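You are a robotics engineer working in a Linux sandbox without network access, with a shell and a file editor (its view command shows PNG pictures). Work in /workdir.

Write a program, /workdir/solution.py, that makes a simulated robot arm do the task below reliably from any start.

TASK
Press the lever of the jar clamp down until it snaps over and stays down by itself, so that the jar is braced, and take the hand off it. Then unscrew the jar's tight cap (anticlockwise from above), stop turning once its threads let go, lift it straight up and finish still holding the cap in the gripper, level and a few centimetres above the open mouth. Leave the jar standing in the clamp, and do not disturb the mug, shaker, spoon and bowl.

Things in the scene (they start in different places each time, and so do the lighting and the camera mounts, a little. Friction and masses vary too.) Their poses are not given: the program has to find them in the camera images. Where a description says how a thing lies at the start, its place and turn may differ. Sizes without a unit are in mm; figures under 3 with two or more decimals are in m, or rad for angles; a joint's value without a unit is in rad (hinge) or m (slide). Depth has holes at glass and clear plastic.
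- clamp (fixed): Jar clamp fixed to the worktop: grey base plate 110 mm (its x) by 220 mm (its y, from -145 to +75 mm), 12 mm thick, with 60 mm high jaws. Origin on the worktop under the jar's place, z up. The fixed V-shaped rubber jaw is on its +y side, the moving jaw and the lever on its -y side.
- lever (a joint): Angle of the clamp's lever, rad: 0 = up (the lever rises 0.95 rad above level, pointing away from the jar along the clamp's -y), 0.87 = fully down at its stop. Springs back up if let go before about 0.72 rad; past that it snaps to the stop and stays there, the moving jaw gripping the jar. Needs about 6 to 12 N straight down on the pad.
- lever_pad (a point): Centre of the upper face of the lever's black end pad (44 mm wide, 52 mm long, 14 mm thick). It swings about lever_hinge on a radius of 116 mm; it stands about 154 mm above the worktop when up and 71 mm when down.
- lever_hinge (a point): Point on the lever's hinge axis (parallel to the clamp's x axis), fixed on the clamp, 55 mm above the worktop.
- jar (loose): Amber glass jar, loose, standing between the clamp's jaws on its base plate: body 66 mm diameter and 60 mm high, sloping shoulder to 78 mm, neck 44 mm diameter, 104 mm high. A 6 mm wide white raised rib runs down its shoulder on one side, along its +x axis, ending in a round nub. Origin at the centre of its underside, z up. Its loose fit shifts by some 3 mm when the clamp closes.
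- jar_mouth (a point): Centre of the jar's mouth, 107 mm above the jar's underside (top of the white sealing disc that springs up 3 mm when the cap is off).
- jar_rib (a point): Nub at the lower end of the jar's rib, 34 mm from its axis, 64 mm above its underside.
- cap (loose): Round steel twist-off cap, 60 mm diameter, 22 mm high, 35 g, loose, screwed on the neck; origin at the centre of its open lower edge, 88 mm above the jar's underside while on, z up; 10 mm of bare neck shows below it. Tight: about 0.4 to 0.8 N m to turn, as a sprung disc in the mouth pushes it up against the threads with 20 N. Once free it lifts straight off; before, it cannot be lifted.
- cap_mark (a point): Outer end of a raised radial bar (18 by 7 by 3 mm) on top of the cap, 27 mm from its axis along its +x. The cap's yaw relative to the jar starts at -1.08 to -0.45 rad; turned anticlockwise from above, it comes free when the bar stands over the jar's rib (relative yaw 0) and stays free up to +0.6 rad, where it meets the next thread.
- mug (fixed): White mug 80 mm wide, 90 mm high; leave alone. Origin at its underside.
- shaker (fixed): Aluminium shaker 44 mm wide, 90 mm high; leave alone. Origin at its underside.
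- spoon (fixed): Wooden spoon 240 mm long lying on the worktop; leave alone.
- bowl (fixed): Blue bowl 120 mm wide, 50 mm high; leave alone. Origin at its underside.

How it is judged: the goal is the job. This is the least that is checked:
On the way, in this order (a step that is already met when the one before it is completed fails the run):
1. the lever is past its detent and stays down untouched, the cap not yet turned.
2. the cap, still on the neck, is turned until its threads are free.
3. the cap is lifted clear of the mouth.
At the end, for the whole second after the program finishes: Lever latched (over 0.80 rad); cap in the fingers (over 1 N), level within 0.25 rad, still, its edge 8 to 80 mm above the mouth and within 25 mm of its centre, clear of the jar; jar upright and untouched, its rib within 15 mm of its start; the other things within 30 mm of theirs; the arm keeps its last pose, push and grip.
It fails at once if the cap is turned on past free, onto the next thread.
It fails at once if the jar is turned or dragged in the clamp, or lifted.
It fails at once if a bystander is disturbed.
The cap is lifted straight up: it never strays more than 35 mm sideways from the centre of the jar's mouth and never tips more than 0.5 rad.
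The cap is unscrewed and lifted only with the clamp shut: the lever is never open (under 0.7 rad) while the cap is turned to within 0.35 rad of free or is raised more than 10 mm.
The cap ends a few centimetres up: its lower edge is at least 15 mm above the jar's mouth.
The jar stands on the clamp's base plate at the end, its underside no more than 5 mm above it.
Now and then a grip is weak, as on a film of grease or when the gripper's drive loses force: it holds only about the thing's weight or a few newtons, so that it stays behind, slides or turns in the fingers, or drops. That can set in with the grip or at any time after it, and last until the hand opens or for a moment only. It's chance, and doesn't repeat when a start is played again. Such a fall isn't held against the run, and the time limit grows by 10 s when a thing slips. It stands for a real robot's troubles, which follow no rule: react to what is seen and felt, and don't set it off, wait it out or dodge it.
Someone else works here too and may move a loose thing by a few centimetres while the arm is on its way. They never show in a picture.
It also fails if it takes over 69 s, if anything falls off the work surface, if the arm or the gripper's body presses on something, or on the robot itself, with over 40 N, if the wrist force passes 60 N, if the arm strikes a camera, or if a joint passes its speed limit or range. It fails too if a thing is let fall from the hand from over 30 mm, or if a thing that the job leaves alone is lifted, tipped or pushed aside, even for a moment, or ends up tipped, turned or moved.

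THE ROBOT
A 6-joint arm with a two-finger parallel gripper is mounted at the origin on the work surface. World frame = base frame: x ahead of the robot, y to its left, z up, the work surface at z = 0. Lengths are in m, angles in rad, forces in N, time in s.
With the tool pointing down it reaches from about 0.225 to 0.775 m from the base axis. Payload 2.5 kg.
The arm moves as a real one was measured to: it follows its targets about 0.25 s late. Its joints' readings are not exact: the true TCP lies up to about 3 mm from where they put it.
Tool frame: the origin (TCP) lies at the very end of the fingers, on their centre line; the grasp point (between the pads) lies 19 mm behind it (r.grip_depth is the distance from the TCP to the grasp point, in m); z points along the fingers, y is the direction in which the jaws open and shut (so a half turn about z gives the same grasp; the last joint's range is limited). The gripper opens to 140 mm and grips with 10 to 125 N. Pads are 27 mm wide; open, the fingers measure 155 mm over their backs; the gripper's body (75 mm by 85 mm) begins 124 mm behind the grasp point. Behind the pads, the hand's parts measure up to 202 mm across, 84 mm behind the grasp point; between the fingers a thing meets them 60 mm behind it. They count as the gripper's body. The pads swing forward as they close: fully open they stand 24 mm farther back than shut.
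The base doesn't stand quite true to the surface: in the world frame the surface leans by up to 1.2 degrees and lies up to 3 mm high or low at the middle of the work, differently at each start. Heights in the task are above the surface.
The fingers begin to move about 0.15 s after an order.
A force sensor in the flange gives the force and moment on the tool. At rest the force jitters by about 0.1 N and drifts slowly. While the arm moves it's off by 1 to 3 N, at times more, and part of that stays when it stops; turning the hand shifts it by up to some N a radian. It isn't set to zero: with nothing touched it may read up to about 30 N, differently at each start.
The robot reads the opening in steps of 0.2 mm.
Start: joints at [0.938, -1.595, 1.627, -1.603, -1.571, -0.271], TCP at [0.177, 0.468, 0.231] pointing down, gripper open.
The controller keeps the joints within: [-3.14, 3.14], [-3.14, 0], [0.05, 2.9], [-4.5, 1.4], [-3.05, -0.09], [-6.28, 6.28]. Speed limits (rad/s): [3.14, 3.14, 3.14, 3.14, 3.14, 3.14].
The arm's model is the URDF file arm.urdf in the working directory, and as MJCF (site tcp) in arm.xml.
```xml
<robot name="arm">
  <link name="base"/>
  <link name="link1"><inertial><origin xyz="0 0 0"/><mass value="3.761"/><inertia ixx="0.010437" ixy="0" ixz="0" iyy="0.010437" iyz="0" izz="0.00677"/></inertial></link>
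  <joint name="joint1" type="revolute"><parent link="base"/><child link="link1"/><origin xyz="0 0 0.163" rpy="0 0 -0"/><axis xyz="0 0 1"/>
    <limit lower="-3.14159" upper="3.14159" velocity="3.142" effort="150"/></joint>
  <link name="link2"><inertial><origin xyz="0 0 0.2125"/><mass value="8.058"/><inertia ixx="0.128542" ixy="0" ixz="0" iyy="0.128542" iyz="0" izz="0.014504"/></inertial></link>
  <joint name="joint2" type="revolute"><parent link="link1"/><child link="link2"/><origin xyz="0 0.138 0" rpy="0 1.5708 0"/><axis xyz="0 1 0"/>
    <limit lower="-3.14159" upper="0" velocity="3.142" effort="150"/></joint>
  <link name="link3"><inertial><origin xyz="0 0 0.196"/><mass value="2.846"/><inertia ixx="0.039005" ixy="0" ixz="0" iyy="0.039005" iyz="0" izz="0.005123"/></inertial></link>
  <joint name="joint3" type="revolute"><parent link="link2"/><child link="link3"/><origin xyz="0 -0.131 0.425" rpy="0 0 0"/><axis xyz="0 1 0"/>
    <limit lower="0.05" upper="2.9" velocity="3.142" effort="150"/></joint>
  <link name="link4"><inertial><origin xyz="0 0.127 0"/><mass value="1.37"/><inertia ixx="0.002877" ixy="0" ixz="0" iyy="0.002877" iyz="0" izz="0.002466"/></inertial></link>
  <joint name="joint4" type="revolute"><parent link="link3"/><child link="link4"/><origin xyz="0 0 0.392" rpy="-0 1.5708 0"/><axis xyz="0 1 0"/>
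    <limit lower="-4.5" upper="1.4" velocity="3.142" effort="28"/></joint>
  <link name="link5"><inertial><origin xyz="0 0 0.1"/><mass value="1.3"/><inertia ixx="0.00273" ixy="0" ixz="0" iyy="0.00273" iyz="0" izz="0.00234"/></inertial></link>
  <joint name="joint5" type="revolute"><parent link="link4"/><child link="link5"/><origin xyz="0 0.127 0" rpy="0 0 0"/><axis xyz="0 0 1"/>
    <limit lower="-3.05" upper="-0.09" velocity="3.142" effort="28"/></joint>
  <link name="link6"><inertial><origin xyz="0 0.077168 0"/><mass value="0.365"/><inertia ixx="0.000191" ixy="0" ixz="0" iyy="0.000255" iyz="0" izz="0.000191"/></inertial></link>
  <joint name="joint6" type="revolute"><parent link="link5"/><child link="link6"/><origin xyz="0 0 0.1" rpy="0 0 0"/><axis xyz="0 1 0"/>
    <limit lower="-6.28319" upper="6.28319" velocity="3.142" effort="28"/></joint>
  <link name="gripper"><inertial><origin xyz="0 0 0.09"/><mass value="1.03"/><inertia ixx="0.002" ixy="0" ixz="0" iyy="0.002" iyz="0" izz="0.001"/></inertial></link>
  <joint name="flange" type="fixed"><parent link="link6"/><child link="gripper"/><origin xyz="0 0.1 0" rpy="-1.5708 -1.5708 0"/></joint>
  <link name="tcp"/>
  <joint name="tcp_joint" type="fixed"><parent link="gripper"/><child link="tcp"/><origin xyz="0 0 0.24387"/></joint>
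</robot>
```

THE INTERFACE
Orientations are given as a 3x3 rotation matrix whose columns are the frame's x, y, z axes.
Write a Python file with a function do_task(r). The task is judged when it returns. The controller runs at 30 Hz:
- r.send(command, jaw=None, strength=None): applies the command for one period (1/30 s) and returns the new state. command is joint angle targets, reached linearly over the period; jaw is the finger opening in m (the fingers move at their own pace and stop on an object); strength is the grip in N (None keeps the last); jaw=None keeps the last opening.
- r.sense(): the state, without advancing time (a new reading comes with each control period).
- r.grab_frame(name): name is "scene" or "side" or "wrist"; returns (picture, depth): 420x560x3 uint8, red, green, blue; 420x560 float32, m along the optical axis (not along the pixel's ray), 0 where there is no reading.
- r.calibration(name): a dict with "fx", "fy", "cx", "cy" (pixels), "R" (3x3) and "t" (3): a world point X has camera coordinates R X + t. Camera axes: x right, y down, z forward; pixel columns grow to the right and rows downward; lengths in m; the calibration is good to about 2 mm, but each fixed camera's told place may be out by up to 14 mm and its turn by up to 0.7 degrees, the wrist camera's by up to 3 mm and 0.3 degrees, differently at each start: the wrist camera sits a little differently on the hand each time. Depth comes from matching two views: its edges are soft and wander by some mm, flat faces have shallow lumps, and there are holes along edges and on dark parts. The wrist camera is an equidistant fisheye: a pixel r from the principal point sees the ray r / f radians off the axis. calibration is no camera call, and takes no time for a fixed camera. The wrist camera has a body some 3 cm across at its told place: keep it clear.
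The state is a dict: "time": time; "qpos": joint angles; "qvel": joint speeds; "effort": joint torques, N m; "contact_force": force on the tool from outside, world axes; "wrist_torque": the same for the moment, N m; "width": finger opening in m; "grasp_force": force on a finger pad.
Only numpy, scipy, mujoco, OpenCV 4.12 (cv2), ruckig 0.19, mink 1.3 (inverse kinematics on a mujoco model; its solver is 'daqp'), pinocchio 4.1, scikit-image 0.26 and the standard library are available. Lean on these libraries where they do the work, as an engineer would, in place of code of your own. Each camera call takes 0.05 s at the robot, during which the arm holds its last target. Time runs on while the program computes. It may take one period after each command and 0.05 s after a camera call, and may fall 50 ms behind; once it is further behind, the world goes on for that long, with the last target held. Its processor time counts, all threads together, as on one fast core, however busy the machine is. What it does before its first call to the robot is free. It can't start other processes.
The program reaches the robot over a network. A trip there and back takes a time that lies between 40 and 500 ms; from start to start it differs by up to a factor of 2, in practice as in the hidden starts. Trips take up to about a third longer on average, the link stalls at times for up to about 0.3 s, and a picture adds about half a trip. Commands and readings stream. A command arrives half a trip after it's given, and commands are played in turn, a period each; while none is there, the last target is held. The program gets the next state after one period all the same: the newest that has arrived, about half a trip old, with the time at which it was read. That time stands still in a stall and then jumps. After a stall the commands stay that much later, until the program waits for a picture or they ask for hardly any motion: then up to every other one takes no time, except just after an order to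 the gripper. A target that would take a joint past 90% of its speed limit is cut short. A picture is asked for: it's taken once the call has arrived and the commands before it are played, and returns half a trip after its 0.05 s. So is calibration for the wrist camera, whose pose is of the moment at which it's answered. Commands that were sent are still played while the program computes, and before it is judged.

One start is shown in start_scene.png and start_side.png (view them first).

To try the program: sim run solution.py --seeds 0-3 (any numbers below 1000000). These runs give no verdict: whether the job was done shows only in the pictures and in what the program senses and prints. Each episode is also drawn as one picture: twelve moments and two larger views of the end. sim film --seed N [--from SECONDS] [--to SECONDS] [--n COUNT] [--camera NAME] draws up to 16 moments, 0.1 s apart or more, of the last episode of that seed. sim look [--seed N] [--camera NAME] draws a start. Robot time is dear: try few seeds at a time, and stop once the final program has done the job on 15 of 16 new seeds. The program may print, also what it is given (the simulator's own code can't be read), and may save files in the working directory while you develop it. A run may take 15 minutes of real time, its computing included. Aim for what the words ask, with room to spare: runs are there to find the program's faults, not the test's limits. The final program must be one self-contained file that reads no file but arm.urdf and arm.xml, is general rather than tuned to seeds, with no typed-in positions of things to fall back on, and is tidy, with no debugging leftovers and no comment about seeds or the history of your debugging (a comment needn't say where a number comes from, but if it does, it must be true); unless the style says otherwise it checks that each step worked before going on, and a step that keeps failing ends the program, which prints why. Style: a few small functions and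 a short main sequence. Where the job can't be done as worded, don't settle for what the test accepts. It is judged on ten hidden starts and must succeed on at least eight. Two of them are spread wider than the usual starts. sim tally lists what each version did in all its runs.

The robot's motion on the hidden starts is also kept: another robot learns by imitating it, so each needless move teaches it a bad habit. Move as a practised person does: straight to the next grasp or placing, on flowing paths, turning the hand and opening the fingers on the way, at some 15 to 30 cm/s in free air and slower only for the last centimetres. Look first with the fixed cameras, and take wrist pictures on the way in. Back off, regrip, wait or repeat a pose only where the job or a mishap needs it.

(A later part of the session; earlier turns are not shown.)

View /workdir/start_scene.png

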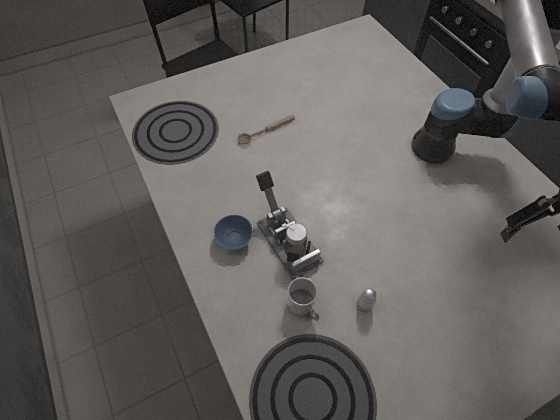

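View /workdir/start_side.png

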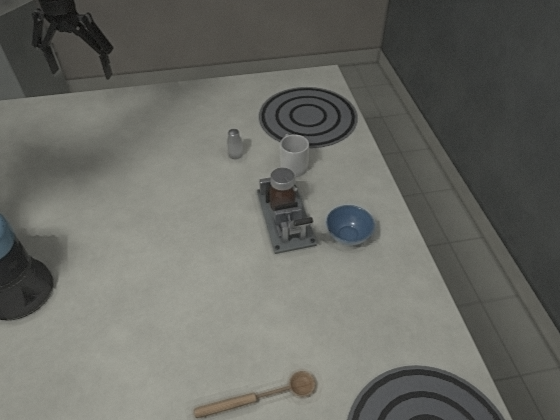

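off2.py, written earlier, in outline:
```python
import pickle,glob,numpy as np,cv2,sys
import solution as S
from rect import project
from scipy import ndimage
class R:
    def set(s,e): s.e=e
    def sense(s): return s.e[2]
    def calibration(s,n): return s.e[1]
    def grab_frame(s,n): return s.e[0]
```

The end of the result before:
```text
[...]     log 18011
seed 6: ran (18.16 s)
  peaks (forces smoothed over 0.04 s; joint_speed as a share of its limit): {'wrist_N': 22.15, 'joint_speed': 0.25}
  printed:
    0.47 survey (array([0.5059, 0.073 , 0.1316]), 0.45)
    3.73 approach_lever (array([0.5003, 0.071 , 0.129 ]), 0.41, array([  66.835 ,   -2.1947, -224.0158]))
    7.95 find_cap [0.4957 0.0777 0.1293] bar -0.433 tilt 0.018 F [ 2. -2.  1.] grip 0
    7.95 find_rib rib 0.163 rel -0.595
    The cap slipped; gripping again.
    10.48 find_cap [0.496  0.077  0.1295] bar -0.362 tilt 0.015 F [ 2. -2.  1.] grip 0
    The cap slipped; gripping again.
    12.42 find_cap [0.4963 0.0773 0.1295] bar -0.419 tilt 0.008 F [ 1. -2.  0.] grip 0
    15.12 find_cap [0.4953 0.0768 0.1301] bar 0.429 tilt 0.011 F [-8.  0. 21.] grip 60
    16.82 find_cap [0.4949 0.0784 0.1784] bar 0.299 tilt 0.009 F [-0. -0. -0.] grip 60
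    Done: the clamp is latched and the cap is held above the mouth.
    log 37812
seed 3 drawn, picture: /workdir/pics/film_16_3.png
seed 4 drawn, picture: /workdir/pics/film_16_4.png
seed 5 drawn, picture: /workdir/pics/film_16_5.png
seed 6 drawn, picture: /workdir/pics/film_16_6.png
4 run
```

```bash
cd /workdir; cat > lg.py <<'E'
import pickle,sys,numpy as np,mujoco
np.set_printoptions(linewidth=200,precision=2,suppress=True,threshold=99999)
m=mujoco.MjModel.from_xml_path('arm.xml');D=mujoco.MjData(m)
def fk(q):
    D.qpos[:]=q;mujoco.mj_kinematics(m,D);R=D.site_xmat[0].reshape(3,3);return np.r_[D.site_xpos[0]*1000,np.arctan2(R[1,0],R[0,0])]
def table(n):
    log=pickle.load(open(f'runs/{n}.pkl','rb'))[0];F0=log[0][2]['contact_force']
    return np.array([np.r_[s['time'],fk(q),fk(s['qpos']),s['contact_force']-F0,s['wrist_torque'][2],(j or 0)*1000,s['width']*1000,s['grasp_force']] for q,j,s in log])
if __name__=='__main__':
    T=table(sys.argv[1]);print(T[(T[:,0]>float(sys.argv[2]))&(T[:,0]<float(sys.argv[3]))][::int(sys.argv[4])])
E
python lg.py 88371 9 17 2; python lg.py 37812 8.8 12 2
cat > ov.py <<'E'
import pickle,sys,numpy as np,cv2,solution as S
from off2 import R,truth
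lens=pickle.load(open('data/s0.pkl','rb'));rows=[];errs=[]
for n in sys.argv[1:]:
    log,pics,_=pickle.load(open(f'runs/{n}.pkl','rb'));r=R();r.set((None,lens['wrist'][1],lens['s']));a=S.Arm(r);a.hold=lambda t:0;cam=S.WristCamera(a)
    r.set((pics[0][0],None,pics[0][1]));cl=S.find_clamp(cam.look(True).points);row=[]
    for f,s in pics[1:]:
        r.set((f,None,s));v=cam.look()
        try: cap=S.find_cap(v,cl)
        except S.Failed as e: print(e);continue
        rib=S.find_rib(v,cap,cl.up)
        q=np.linspace(-.017,.017,80);an=cap.bar+np.arange(-.25,.25,.005);sc=[]
        for t in an:
            B=S.axes(t,cl.up);sc.append(np.var(np.diff(v.brightness_at(cap.top+q[None,:,None]*B[0]+q[:,None,None]*B[1]).mean(1))))
        errs.append(cap.bar-an[np.argmax(sc)]);print(n,'bar %.3f grain %.3f peak %.1f'%(cap.bar,an[np.argmax(sc)],max(sc)/np.median(sc)),rib)
        g=np.linspace(-.045,.045,320);A=S.axes(0,cl.up);I=cv2.cvtColor(v.brightness_at(cap.top+g[None,:,None]*A[0]-g[:,None,None]*A[1]).astype('u1'),cv2.COLOR_GRAY2BGR);C=v.eye
        def dot(P,col):
            P=C+(P-C)*((cap.top-C)@cl.up)/((P-C)@cl.up);x,y,_=A@(P-cap.top);cv2.circle(I,(int(160+x*3550),int(160-y*3550)),1,col)
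        e=lambda t:A[0]*np.cos(t)+A[1]*np.sin(t)
        for t in np.arange(0,6.28,.3): dot(cap.top+.03*e(t)-.002*cl.up,(0,0,255))
        for q in(0,.009,.018,.027): dot(cap.top+q*e(cap.bar)+.003*cl.up,(0,255,0))
        if rib is not None: dot(cap.top+.034*e(rib)-.046*cl.up,(255,0,0))
        row.append(I)
    rows+=row
rows+=[0*rows[0]]*(-len(rows)%6)
cv2.imwrite('a.png',np.vstack([np.hstack(rows[i:i+6]) for i in range(0,len(rows),6)]));print(np.mean(errs),np.std(errs),np.abs(errs).max())
E
python ov.py 34596 18011 88371 37812
```

View /workdir/a.png

```text
[[  9.02 579.15  50.43 102.85   0.05 581.06  44.64 142.78   0.05   0.96   3.58   0.14  -0.09  90.    89.94   0.  ]
 [  9.07 579.    50.97  99.14   0.05 580.88  45.3  138.19   0.05   0.46   4.02   0.72  -0.09  90.    89.94   0.  ]
 [  9.16 578.94  51.17  97.75   0.05 580.51  46.65 128.77   0.05   0.25   3.9    0.72  -0.1   90.    89.94   0.  ]
 [  9.22 578.93  51.2   97.55   0.05 580.25  47.56 122.51   0.05   0.85   3.67   0.82  -0.09  90.    89.94   0.  ]
 [  9.28 578.93  51.2   97.55   0.05 579.9   48.55 115.63   0.05   1.08   3.29  -1.08  -0.1   90.    89.94   0.  ]
 [  9.35 578.93  51.2   97.55   0.05 579.56  49.41 109.75   0.05   0.22   4.01   0.39  -0.09  90.    89.94   0.  ]
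 [  9.42 578.93  51.2   97.55   0.05 579.3   50.05 105.31   0.05   0.19   4.43  -0.54  -0.1   45.    89.94   0.  ]
 [  9.48 578.93  51.2   97.55   0.05 579.13  50.5  102.3    0.05   0.8    3.93   0.25  -0.08  45.    89.94   0.  ]
 [  9.54 578.93  51.2   97.55   0.05 579.09  50.75 100.63   0.05   0.16   3.71   0.38  -0.09  45.    89.94   0.  ]
 [  9.62 578.93  51.2   97.55   0.05 578.98  50.97  99.14   0.05   0.71   3.49   0.23  -0.08  45.    89.94   0.  ]
 [  9.68 578.93  51.19  97.55   0.05 578.96  51.05  98.55   0.05   0.83   3.73   0.23  -0.09  45.    89.94   0.  ]
 [  9.75 578.93  51.19  97.55   0.05 578.95  51.11  98.14   0.05   0.74   3.67  -0.14  -0.09  45.    80.08   0.  ]
 [  9.81 578.93  51.19  97.55   0.05 578.94  51.14  97.92   0.05   1.12   3.32  -0.3   -0.08  45.    65.6    0.  ]
 [  9.88 578.93  51.15  97.55   0.05 579.27  50.6   98.47   0.05  -3.47   0.59   9.92  -0.15  45.    56.83  59.11]
 [  9.93 578.9   51.13  97.55   0.05 579.24  50.59  98.44   0.05  -3.01   0.95  10.39  -0.14  45.    56.83  59.13]
 [ 10.02 578.87  51.1   97.55   0.06 579.25  50.59  98.44   0.05  -3.2    0.71  10.59  -0.15  45.    56.83  59.16]
 [ 10.06 578.85  51.08  97.55   0.08 579.29  50.69  98.33   0.05  -0.63   0.81   6.27   0.03  45.    56.83  60.06]
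 [ 10.16 578.85  51.06  97.55   0.12 579.16  50.71  97.86   0.05   0.78   0.81   0.45  -0.05  45.    59.6    7.01]
 [ 10.21 578.85  51.06  97.55   0.12 579.07  50.7   97.73   0.05   0.96   1.09   0.54  -0.06  90.    59.75   4.81]
 [ 10.28 578.85  51.06  97.55   0.12 579.    50.68  97.65   0.05  -0.04   0.96   0.31  -0.08  90.    59.75   4.5 ]
 [ 10.35 578.85  51.06  97.55   0.12 578.95  50.65  97.61   0.06   0.31   0.88  -0.4   -0.05  90.    59.75   3.94]
 [ 10.39 578.85  51.06  97.55   0.12 578.93  50.64  97.6    0.07   0.29   0.58  -0.41  -0.07  90.    59.75   3.38]
 [ 10.48 578.85  51.06  97.55   0.12 578.92  50.7   97.59   0.09   0.07   2.92   0.13  -0.08  90.    61.91   0.  ]
 [ 10.54 578.85  51.06  97.55   0.12 578.86  51.02  97.55   0.1   -0.14   3.79   0.12  -0.11  90.    75.77   0.  ]
 [ 10.62 578.85  51.06  97.55   0.12 578.86  51.06  97.55   0.11   0.05   3.93  -0.02  -0.09  90.    89.63   0.  ]
 [ 10.68 578.85  51.06  97.55   0.12 578.86  51.06  97.55   0.11   0.46   3.66  -0.02  -0.1   90.    89.94   0.  ]
 [ 10.75 578.85  51.06  97.55   0.12 578.85  51.07  97.55   0.11   0.06   3.77  -0.51  -0.09  90.    89.94   0.  ]
 [ 10.82 578.85  51.06  97.55   0.12 578.86  51.07  97.55   0.11   0.07   3.62  -0.24  -0.08  90.    89.94   0.  ]
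 [ 11.12 578.87  51.07  97.55   0.12 578.85  51.06  97.55   0.12   0.04   3.88   0.07  -0.1   90.    89.94   0.  ]
 [ 11.18 579.19  51.25  97.53   0.12 578.84  51.07  97.54   0.12   0.28   3.75  -0.11  -0.09  90.    89.94   0.  ]
 [ 11.26 579.33  51.33  97.52   0.12 578.85  51.06  97.55   0.12   0.04   3.84   0.14  -0.11  90.    89.94   0.  ]
 [ 11.32 579.33  51.33  97.52   0.12 578.85  51.06  97.55   0.12   0.06   3.77  -0.13  -0.09  90.    89.94   0.  ]
 [ 11.4  579.33  51.33  97.52   0.12 578.87  51.08  97.55   0.12   0.05   3.95  -0.19  -0.09  90.    89.94   0.  ]
 [ 11.44 579.33  51.33  97.52   0.12 578.91  51.13  97.54   0.12  -0.1    4.    -0.06  -0.09  45.    89.94   0.  ]
 [ 11.53 579.33  51.33  97.52   0.12 579.05  51.2   97.54   0.12   0.09   3.92  -0.36  -0.09  45.    89.94   0.  ]
 [ 11.59 579.33  51.33  97.52   0.12 579.16  51.23  97.54   0.12  -0.08   3.91  -0.07  -0.1   45.    89.94   0.  ]
 [ 11.63 579.33  51.33  97.52   0.12 579.2   51.26  97.53   0.12   0.01   3.87  -0.32  -0.1   45.    89.94   0.  ]
 [ 11.72 579.33  51.33  97.52   0.12 579.27  51.29  97.53   0.12   0.39   3.91  -0.4   -0.09  45.    80.08   0.  ]
 [ 11.78 579.33  51.33  97.52   0.12 579.29  51.3   97.52   0.12   0.27   3.71  -0.42  -0.09  45.    65.6    0.  ]
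 [ 11.85 579.34  51.29  97.52   0.12 579.57  50.75  98.06   0.12  -2.47   0.52   6.57  -0.08  45.    56.67  59.62]
 [ 11.93 579.32  51.26  97.52   0.12 579.53  50.75  98.05   0.12  -2.04   0.35   6.51  -0.07  45.    56.67  59.59]
 [ 11.99 579.3   51.23  97.52   0.13 579.53  50.75  98.05   0.12  -1.99   0.34   6.2   -0.08  45.    56.67  59.59]
 [ 12.03 579.3   51.2   97.52   0.15 579.59  50.82  98.02   0.12   0.1    0.29   4.4   -0.05  45.    56.67  59.94]
 [ 12.12 579.3   51.17  97.52   0.19 579.52  50.84  97.73   0.12   1.41   0.7   -0.69  -0.01  45.    58.98   7.98]
 [ 12.19 579.3   51.17  97.52   0.19 579.46  50.81  97.63   0.12   0.89   0.81  -0.11  -0.06  90.    59.29   2.5 ]
 [ 12.25 579.3   51.17  97.52   0.19 579.42  50.79  97.6    0.12   0.99   1.21  -0.46  -0.07  90.    59.29   2.07]
 [ 12.32 579.3   51.17  97.52   0.19 579.39  50.76  97.58   0.13   0.39   0.95   0.27  -0.07  90.    59.29   1.51]
 [ 12.39 579.3   51.17  97.52   0.19 579.37  50.79  97.57   0.14   0.42   0.94   0.47  -0.07  90.    59.29   1.35]
 [ 12.47 579.3   51.17  97.52   0.19 579.36  50.89  97.56   0.16   0.01   4.12  -0.03  -0.09  90.    63.14   0.  ]
 [ 12.53 579.3   51.17  97.52   0.19 579.31  51.14  97.53   0.17   0.42   3.34  -0.11  -0.1   90.    77.31   0.  ]
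 [ 12.59 579.3   51.17  97.52   0.19 579.3   51.17  97.53   0.18   0.13   3.81  -0.11  -0.1   90.    89.63   0.  ]
 [ 12.66 579.3   51.17  97.52   0.19 579.3   51.17  97.53   0.18   0.13   3.82   0.03  -0.1   90.    89.94   0.  ]
 [ 12.72 579.3   51.17  97.52   0.19 579.3   51.17  97.52   0.18   0.12   3.68   0.16  -0.09  90.    89.94   0.  ]
 [ 12.78 579.3   51.17  97.52   0.19 579.3   51.17  97.52   0.18   0.16   3.49   0.03  -0.1   90.    89.94   0.  ]
 [ 13.13 579.31  51.19  97.53   0.19 579.3   51.18  97.52   0.19  -0.09   3.2    0.03  -0.1   90.    89.94   0.  ]
 [ 13.19 579.49  51.33  97.55   0.19 579.3   51.17  97.52   0.19  -0.16   3.36   0.06  -0.1   90.    89.94   0.  ]
 [ 13.26 579.51  51.34  97.55   0.19 579.3   51.17  97.52   0.19   0.     3.6   -0.05  -0.09  90.    89.94   0.  ]
 [ 13.31 579.51  51.34  97.55   0.19 579.3   51.17  97.52   0.19  -0.05   3.69   0.22  -0.1   90.    89.94   0.  ]
 [ 13.39 579.51  51.34  97.55   0.19 579.3   51.19  97.53   0.19   0.03   3.6    0.01  -0.1   45.    89.94   0.  ]
 [ 13.46 579.51  51.34  97.55   0.19 579.34  51.24  97.53   0.19   0.03   3.55  -0.05  -0.09  45.    89.94   0.  ]
 [ 13.53 579.51  51.34  97.55   0.19 579.4   51.29  97.53   0.19  -0.14   3.52  -0.16  -0.1   45.    89.94   0.  ]
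 [ 13.6  579.51  51.34  97.55   0.19 579.44  51.3   97.54   0.19  -0.06   3.58   0.18  -0.1   45.    89.94   0.  ]
 [ 13.67 579.51  51.34  97.55   0.19 579.47  51.31  97.54   0.19   0.07   3.49   0.25  -0.09  45.    89.94   0.  ]
 [ 13.73 579.51  51.34  97.55   0.19 579.49  51.32  97.55   0.19   0.1    3.56  -0.16  -0.09  45.    75.92   0.  ]
 [ 13.8  579.51  51.34  97.55   0.19 579.5   51.3   97.55   0.19   0.62  -2.95   4.99  -0.08  45.    59.44   5.09]
 [ 13.86 579.5   51.31  97.55   0.19 579.72  50.82  98.05   0.19  -1.53   0.04   5.9   -0.1   45.    56.67  59.61]
 [ 13.93 579.48  51.28  97.55   0.19 579.72  50.81  98.06   0.19  -1.59   0.67   6.3   -0.1   45.    56.67  59.63]
 [ 14.   579.47  51.26  97.55   0.21 579.72  50.82  98.06   0.19  -1.6    0.58   6.2   -0.1   45.    56.67  59.63]
 [ 14.07 579.46  51.24  97.55   0.24 579.72  50.81  98.06   0.19  -1.36   0.45   6.02  -0.09  45.    56.67  59.63]
 [ 14.13 579.45  51.21  97.55   0.28 579.72  50.8   98.06   0.19  -1.62   0.52   6.28  -0.1   45.    56.67  59.63]
 [ 14.2  579.44  51.19  97.55   0.33 579.72  50.79  98.06   0.19  -1.73   0.25   6.21  -0.22  45.    56.67  59.63]
 [ 14.27 579.42  51.16  97.55   0.38 579.72  50.76  98.06   0.2   -1.32   0.98   5.64  -0.21  45.    56.67  59.62]
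 [ 14.33 579.41  51.14  97.55   0.43 579.73  50.73  98.06   0.21  -1.83   0.41   5.3   -0.22  45.    56.67  59.62]
 [ 14.4  579.4   51.12  97.55   0.49 579.74  50.71  98.07   0.23  -0.64   0.13   5.44  -0.22  45.    56.67  59.62]
 [ 14.47 579.39  51.09  97.55   0.54 579.74  50.73  98.07   0.26  -1.37  -0.32   6.3   -0.2   45.    56.67  59.61]
 [ 14.52 579.38  51.06  97.55   0.59 579.73  50.73  98.06   0.29  -1.1    0.27   6.29  -0.21  45.    56.67  59.61]
 [ 14.59 579.37  51.04  97.55   0.65 579.74  50.75  98.06   0.34  -1.31   0.41   5.86  -0.2   45.    56.67  59.6 ]
 [ 14.64 579.37  51.02  97.55   0.7  579.74  50.79  98.06   0.37  -0.92   1.44   5.29  -0.21  45.    56.67  59.58]
 [ 14.72 579.36  51.    97.55   0.75 579.74  50.8   98.06   0.43  -0.56   1.54   4.43  -0.21  45.    56.67  59.56]
 [ 14.81 579.35  50.98  97.55   0.81 579.72  50.77  98.06   0.5   -1.18  -0.12   5.8   -0.21  45.    56.67  59.57]
 [ 14.87 579.34  50.95  97.55   0.86 579.71  50.76  98.06   0.54  -0.18   0.86   4.9   -0.22  45.    56.67  59.58]
 [ 14.93 579.34  50.93  97.55   0.91 579.69  50.77  98.05   0.6   -1.29   0.73   5.12  -0.22  45.    56.67  59.58]
 [ 15.01 579.33  50.91  97.55   0.97 579.69  50.77  98.06   0.66  -0.9    0.33   5.27  -0.21  45.    56.67  59.58]
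 [ 15.07 579.32  50.89  97.55   1.02 579.7   50.78  98.06   0.7   -0.98   0.8    4.86  -0.21  45.    56.67  59.58]
 [ 15.13 579.32  50.87  97.55   1.07 579.7   50.82  98.06   0.76  -0.17   1.96   4.71  -0.21  45.    56.67  59.61]
 [ 15.2  579.31  50.86  97.55   1.12 579.68  50.85  98.08   0.81  -0.91   0.84   6.18  -0.21  45.    56.67  59.67]
 [ 15.27 579.3   50.83  97.55   1.16 579.67  50.81  98.13   0.86  -1.72   0.79   7.35  -0.22  45.    56.67  59.74]
 [ 15.33 579.29  50.82  97.55   1.19 579.68  50.78  98.19   0.92  -1.05   0.03   7.85  -0.21  45.    56.67  59.86]
 [ 15.39 579.28  50.79  97.55   1.2  579.72  50.74  98.3    0.96  -2.12  -0.16  11.08  -0.2   45.    56.67  60.07]
 [ 15.47 579.26  50.76  97.55   1.2  579.85  50.64  98.61   1.02  -4.98   0.35  18.15  -0.18  45.    56.67  60.6 ]
 [ 15.53 579.24  50.75  97.55   1.2  579.97  50.54  99.01   1.07  -5.27  -1.09  19.62  -0.18  45.    56.67  60.81]
 [ 15.6  579.24  50.75  97.55   1.2  579.99  50.5   99.11   1.11  -5.22  -0.07  20.37  -0.18  45.    56.67  60.82]
 [ 15.67 579.24  50.75  97.55   1.2  580.    50.49  99.14   1.14  -4.68  -0.9   19.58  -0.18  45.    56.67  60.82]
 [ 15.73 579.24  50.75  97.55   1.2  580.    50.47  99.16   1.16  -4.77  -0.96  19.59  -0.18  45.    56.67  60.81]
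 [ 15.8  579.24  50.75  97.55   1.2  579.99  50.46  99.16   1.18  -5.07  -0.3   20.13  -0.19  45.    56.67  60.8 ]
 [ 16.11 579.24  50.75  97.73   1.2  579.98  50.45  99.16   1.2   -4.72  -0.49  19.61  -0.18  45.    56.67  60.81]
 [ 16.18 579.25  50.75  98.54   1.2  579.98  50.45  99.16   1.2   -5.05  -0.52  19.88  -0.19  45.    56.67  60.81]
 [ 16.25 579.27  50.76 100.02   1.2  579.53  50.67  98.34   1.2   -0.79  -0.05  -1.21  -0.1   45.    56.67  64.03]
 [ 16.3  579.3   50.76 102.17   1.2  579.24  50.75  97.75   1.2   -0.02  -0.31  -0.92  -0.1   45.    58.52  18.19]
 [ 16.38 579.3   50.76 102.17   1.2  579.2   50.75  97.62   1.2    0.04  -0.23  -0.67  -0.11  45.    59.14   3.58]
 [ 16.44 579.3   50.76 102.17   1.2  579.17  50.76  97.86   1.2    0.08  -0.05  -0.49  -0.1   45.    59.14   3.13]
 [ 16.5  579.3   50.76 102.17   1.2  579.2   50.76  98.4    1.2    0.4    0.33  -0.31  -0.1   45.    59.14   3.08]
 [ 16.59 579.3   50.76 102.17   1.2  579.24  50.76  99.76   1.2    0.83  -0.28  -0.81  -0.09  45.    59.14   2.98]
 [ 16.93 579.3   50.76 102.17   1.2  579.31  50.76 101.96   1.2    0.41   0.06  -0.38  -0.1   90.    59.14   2.84]]
[[  8.82 495.25  77.85 101.28   0.41 497.06  75.81 117.79   0.41   1.57  -2.38   0.5   -0.13  90.    89.94   0.  ]
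 [  8.88 495.25  77.85 101.28   0.41 496.45  76.48 112.32   0.41   1.54  -2.1    0.17  -0.12  90.    89.94   0.  ]
 [  8.94 495.25  77.85 101.28   0.41 496.03  76.93 108.7    0.41   1.88  -2.16  -0.51  -0.14  90.    89.94   0.  ]
 [  9.02 495.25  77.85 101.28   0.41 495.68  77.31 105.56   0.41   2.53  -1.33   0.7   -0.12  45.    89.94   0.  ]
 [  9.08 495.26  77.85 101.28   0.41 495.53  77.53 103.88   0.41   2.43  -2.05   0.4   -0.12  45.    89.94   0.  ]
 [  9.14 495.26  77.86 101.28   0.41 495.41  77.64 102.91   0.41   1.91  -2.21   0.57  -0.12  45.    89.94   0.  ]
 [  9.22 495.26  77.85 101.28   0.41 495.33  77.74 102.18   0.41   2.11  -2.8   -0.01  -0.13  45.    89.17   0.  ]
 [  9.28 495.26  77.85 101.28   0.41 495.3   77.78 101.81   0.41   1.88  -2.79  -0.06  -0.12  45.    73.92   0.  ]
 [  9.35 495.26  77.85 101.28   0.41 495.69  77.22 101.85   0.41   1.45  -9.21  19.74  -0.11  45.    57.9   34.65]
 [  9.41 495.25  77.8  101.28   0.41 495.93  77.14 102.29   0.41   0.96  -6.88  11.93  -0.09  45.    56.83  58.91]
 [  9.48 495.24  77.76 101.28   0.42 495.95  77.13 102.29   0.41   0.59  -6.86  12.3   -0.1   45.    56.83  58.93]
 [  9.54 495.23  77.73 101.28   0.44 495.95  77.19 102.24   0.41   2.95  -6.26   7.47  -0.13  45.    56.67  60.39]
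 [  9.61 495.24  77.69 101.28   0.48 495.9   77.22 102.02   0.41   4.87  -6.41  -0.16  -0.12  45.    58.21  31.51]
 [  9.68 495.25  77.68 101.28   0.5  495.68  77.19 101.6    0.41   4.09  -6.57   0.64  -0.1   90.    60.06   2.64]
 [  9.75 495.25  77.68 101.28   0.5  495.43  77.44 101.4    0.42   2.57  -4.42   0.11  -0.11  90.    61.29   1.  ]
 [  9.81 495.25  77.68 101.28   0.5  495.36  77.5  101.35   0.43   2.75  -3.64   0.7   -0.13  90.    61.45   0.84]
 [  9.87 495.25  77.68 101.28   0.5  495.35  77.52 101.34   0.45   2.18  -2.89  -0.05  -0.12  90.    61.45   0.72]
 [  9.95 495.25  77.68 101.28   0.5  495.28  77.64 101.3    0.47   1.52  -1.98  -0.08  -0.12  90.    69.3    0.  ]
 [ 10.02 495.25  77.68 101.28   0.5  495.25  77.69 101.28   0.48   2.01  -1.36   0.46  -0.13  90.    85.93   0.  ]
 [ 10.07 495.25  77.68 101.28   0.5  495.25  77.69 101.28   0.49   1.66  -1.22   0.76  -0.12  90.    89.94   0.  ]
 [ 10.15 495.25  77.68 101.28   0.5  495.25  77.68 101.28   0.49   1.93  -1.49   0.83  -0.12  90.    89.94   0.  ]
 [ 10.22 495.25  77.68 101.28   0.5  495.26  77.68 101.28   0.49   2.02  -1.62   1.01  -0.12  90.    89.94   0.  ]
 [ 10.28 495.25  77.68 101.28   0.5  495.25  77.68 101.28   0.5    2.02  -1.54   0.6   -0.11  90.    89.94   0.  ]
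 [ 10.48 495.34  77.54 101.35   0.5  495.25  77.67 101.28   0.5    1.7   -1.6    0.72  -0.12  90.    89.94   0.  ]
 [ 10.65 495.53  77.2  101.52   0.5  495.25  77.67 101.28   0.5    1.79  -1.8    0.58  -0.13  90.    89.94   0.  ]
 [ 10.72 495.55  77.17 101.54   0.5  495.25  77.68 101.28   0.5    1.52  -1.79   0.92  -0.13  90.    89.94   0.  ]
 [ 10.78 495.55  77.17 101.54   0.5  495.27  77.65 101.29   0.5    1.6   -1.71   0.78  -0.12  90.    89.94   0.  ]
 [ 10.85 495.55  77.17 101.54   0.5  495.33  77.55 101.35   0.5    1.7   -1.78   0.8   -0.12  90.    89.94   0.  ]
 [ 10.91 495.55  77.17 101.54   0.5  495.4   77.44 101.4    0.5    1.36  -2.01   0.75  -0.13  45.    89.94   0.  ]
 [ 10.98 495.55  77.17 101.54   0.5  495.46  77.34 101.45   0.5    1.18  -1.73   0.59  -0.12  45.    89.94   0.  ]
 [ 11.03 495.55  77.17 101.54   0.5  495.48  77.29 101.48   0.5    1.3   -1.77   0.63  -0.13  45.    89.94   0.  ]
 [ 11.12 495.54  77.16 101.54   0.5  495.52  77.23 101.51   0.5    1.7   -1.73   0.59  -0.13  45.    89.17   0.  ]
 [ 11.17 495.54  77.16 101.54   0.5  495.53  77.21 101.52   0.5    1.77  -1.8    0.4   -0.12  45.    78.08   0.  ]
 [ 11.23 495.54  77.16 101.54   0.5  495.53  77.19 101.52   0.5    1.68  -1.73   0.47  -0.13  45.    61.45   0.  ]
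 [ 11.32 495.53  77.16 101.54   0.5  495.78  77.04 102.01   0.5   -0.45  -2.52   8.02  -0.1   45.    56.67  59.15]
 [ 11.38 495.51  77.15 101.54   0.5  495.78  77.03 102.02   0.5   -0.4   -2.66   8.11  -0.11  45.    56.67  59.14]
 [ 11.45 495.49  77.14 101.54   0.52 495.79  77.1  101.97   0.5    1.05  -2.39   5.5   -0.04  45.    56.52  60.16]
 [ 11.52 495.49  77.14 101.54   0.55 495.74  77.12 101.85   0.5    3.8   -1.93  -0.62  -0.02  45.    58.37  25.57]
 [ 11.57 495.49  77.14 101.54   0.55 495.66  77.09 101.65   0.5    2.7   -2.69   0.2   -0.08  90.    59.75   4.47]
 [ 11.65 495.49  77.14 101.54   0.55 495.59  77.06 101.59   0.5    2.23  -2.89   0.35  -0.11  90.    59.91   1.84]
 [ 11.71 495.49  77.14 101.54   0.55 495.57  77.05 101.57   0.51   2.78  -2.48   0.95  -0.11  90.    59.91   1.38]
 [ 11.78 495.49  77.14 101.54   0.55 495.55  77.06 101.56   0.53   2.45  -2.32   0.82  -0.1   90.    59.91   0.8 ]
 [ 11.84 495.49  77.14 101.54   0.55 495.5   77.13 101.54   0.53   2.14  -1.82   0.45  -0.11  90.    73.92   0.  ]
 [ 11.92 495.49  77.14 101.54   0.55 495.5   77.14 101.54   0.54   1.87  -1.78   0.63  -0.12  90.    89.32   0.  ]
 [ 11.97 495.49  77.14 101.54   0.55 495.5   77.14 101.54   0.54   1.33  -1.69   0.4   -0.11  90.    89.94   0.  ]]
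34596 bar -1.076 grain -1.061 peak 3.1 -0.29452027834495403
34596 bar -0.131 grain -0.066 peak 6.6 None
34596 bar -0.055 grain -0.055 peak 7.0 None
18011 bar -1.836 grain -1.891 peak 1.7 -0.9311052764508825
18011 bar -0.738 grain -0.763 peak 1.7 None
18011 bar -0.738 grain -0.753 peak 1.9 None
88371 bar -1.205 grain -1.195 peak 7.6 -0.41259051511297273
88371 bar -1.199 grain -1.199 peak 10.1 -0.4528298631902157
88371 bar -1.211 grain -1.211 peak 9.7 -0.44722175437360934
88371 bar -0.209 grain -0.209 peak 1.6 None
88371 bar -0.156 grain -0.181 peak 1.7 None
88371 bar -0.152 grain -0.172 peak 1.8 None
88371 bar -0.161 grain -0.181 peak 1.5 None
37812 bar -0.433 grain -0.328 peak 1.5 0.16252575755125015
37812 bar -0.362 grain -0.352 peak 2.2 0.168555876094353
37812 bar -0.419 grain -0.349 peak 2.4 0.1670066820492266
37812 bar 0.429 grain 0.429 peak 2.4 None
37812 bar 0.299 grain 0.419 peak 1.4 None
-0.013055555555555777 0.04546484872003653 0.12000000000000033
```

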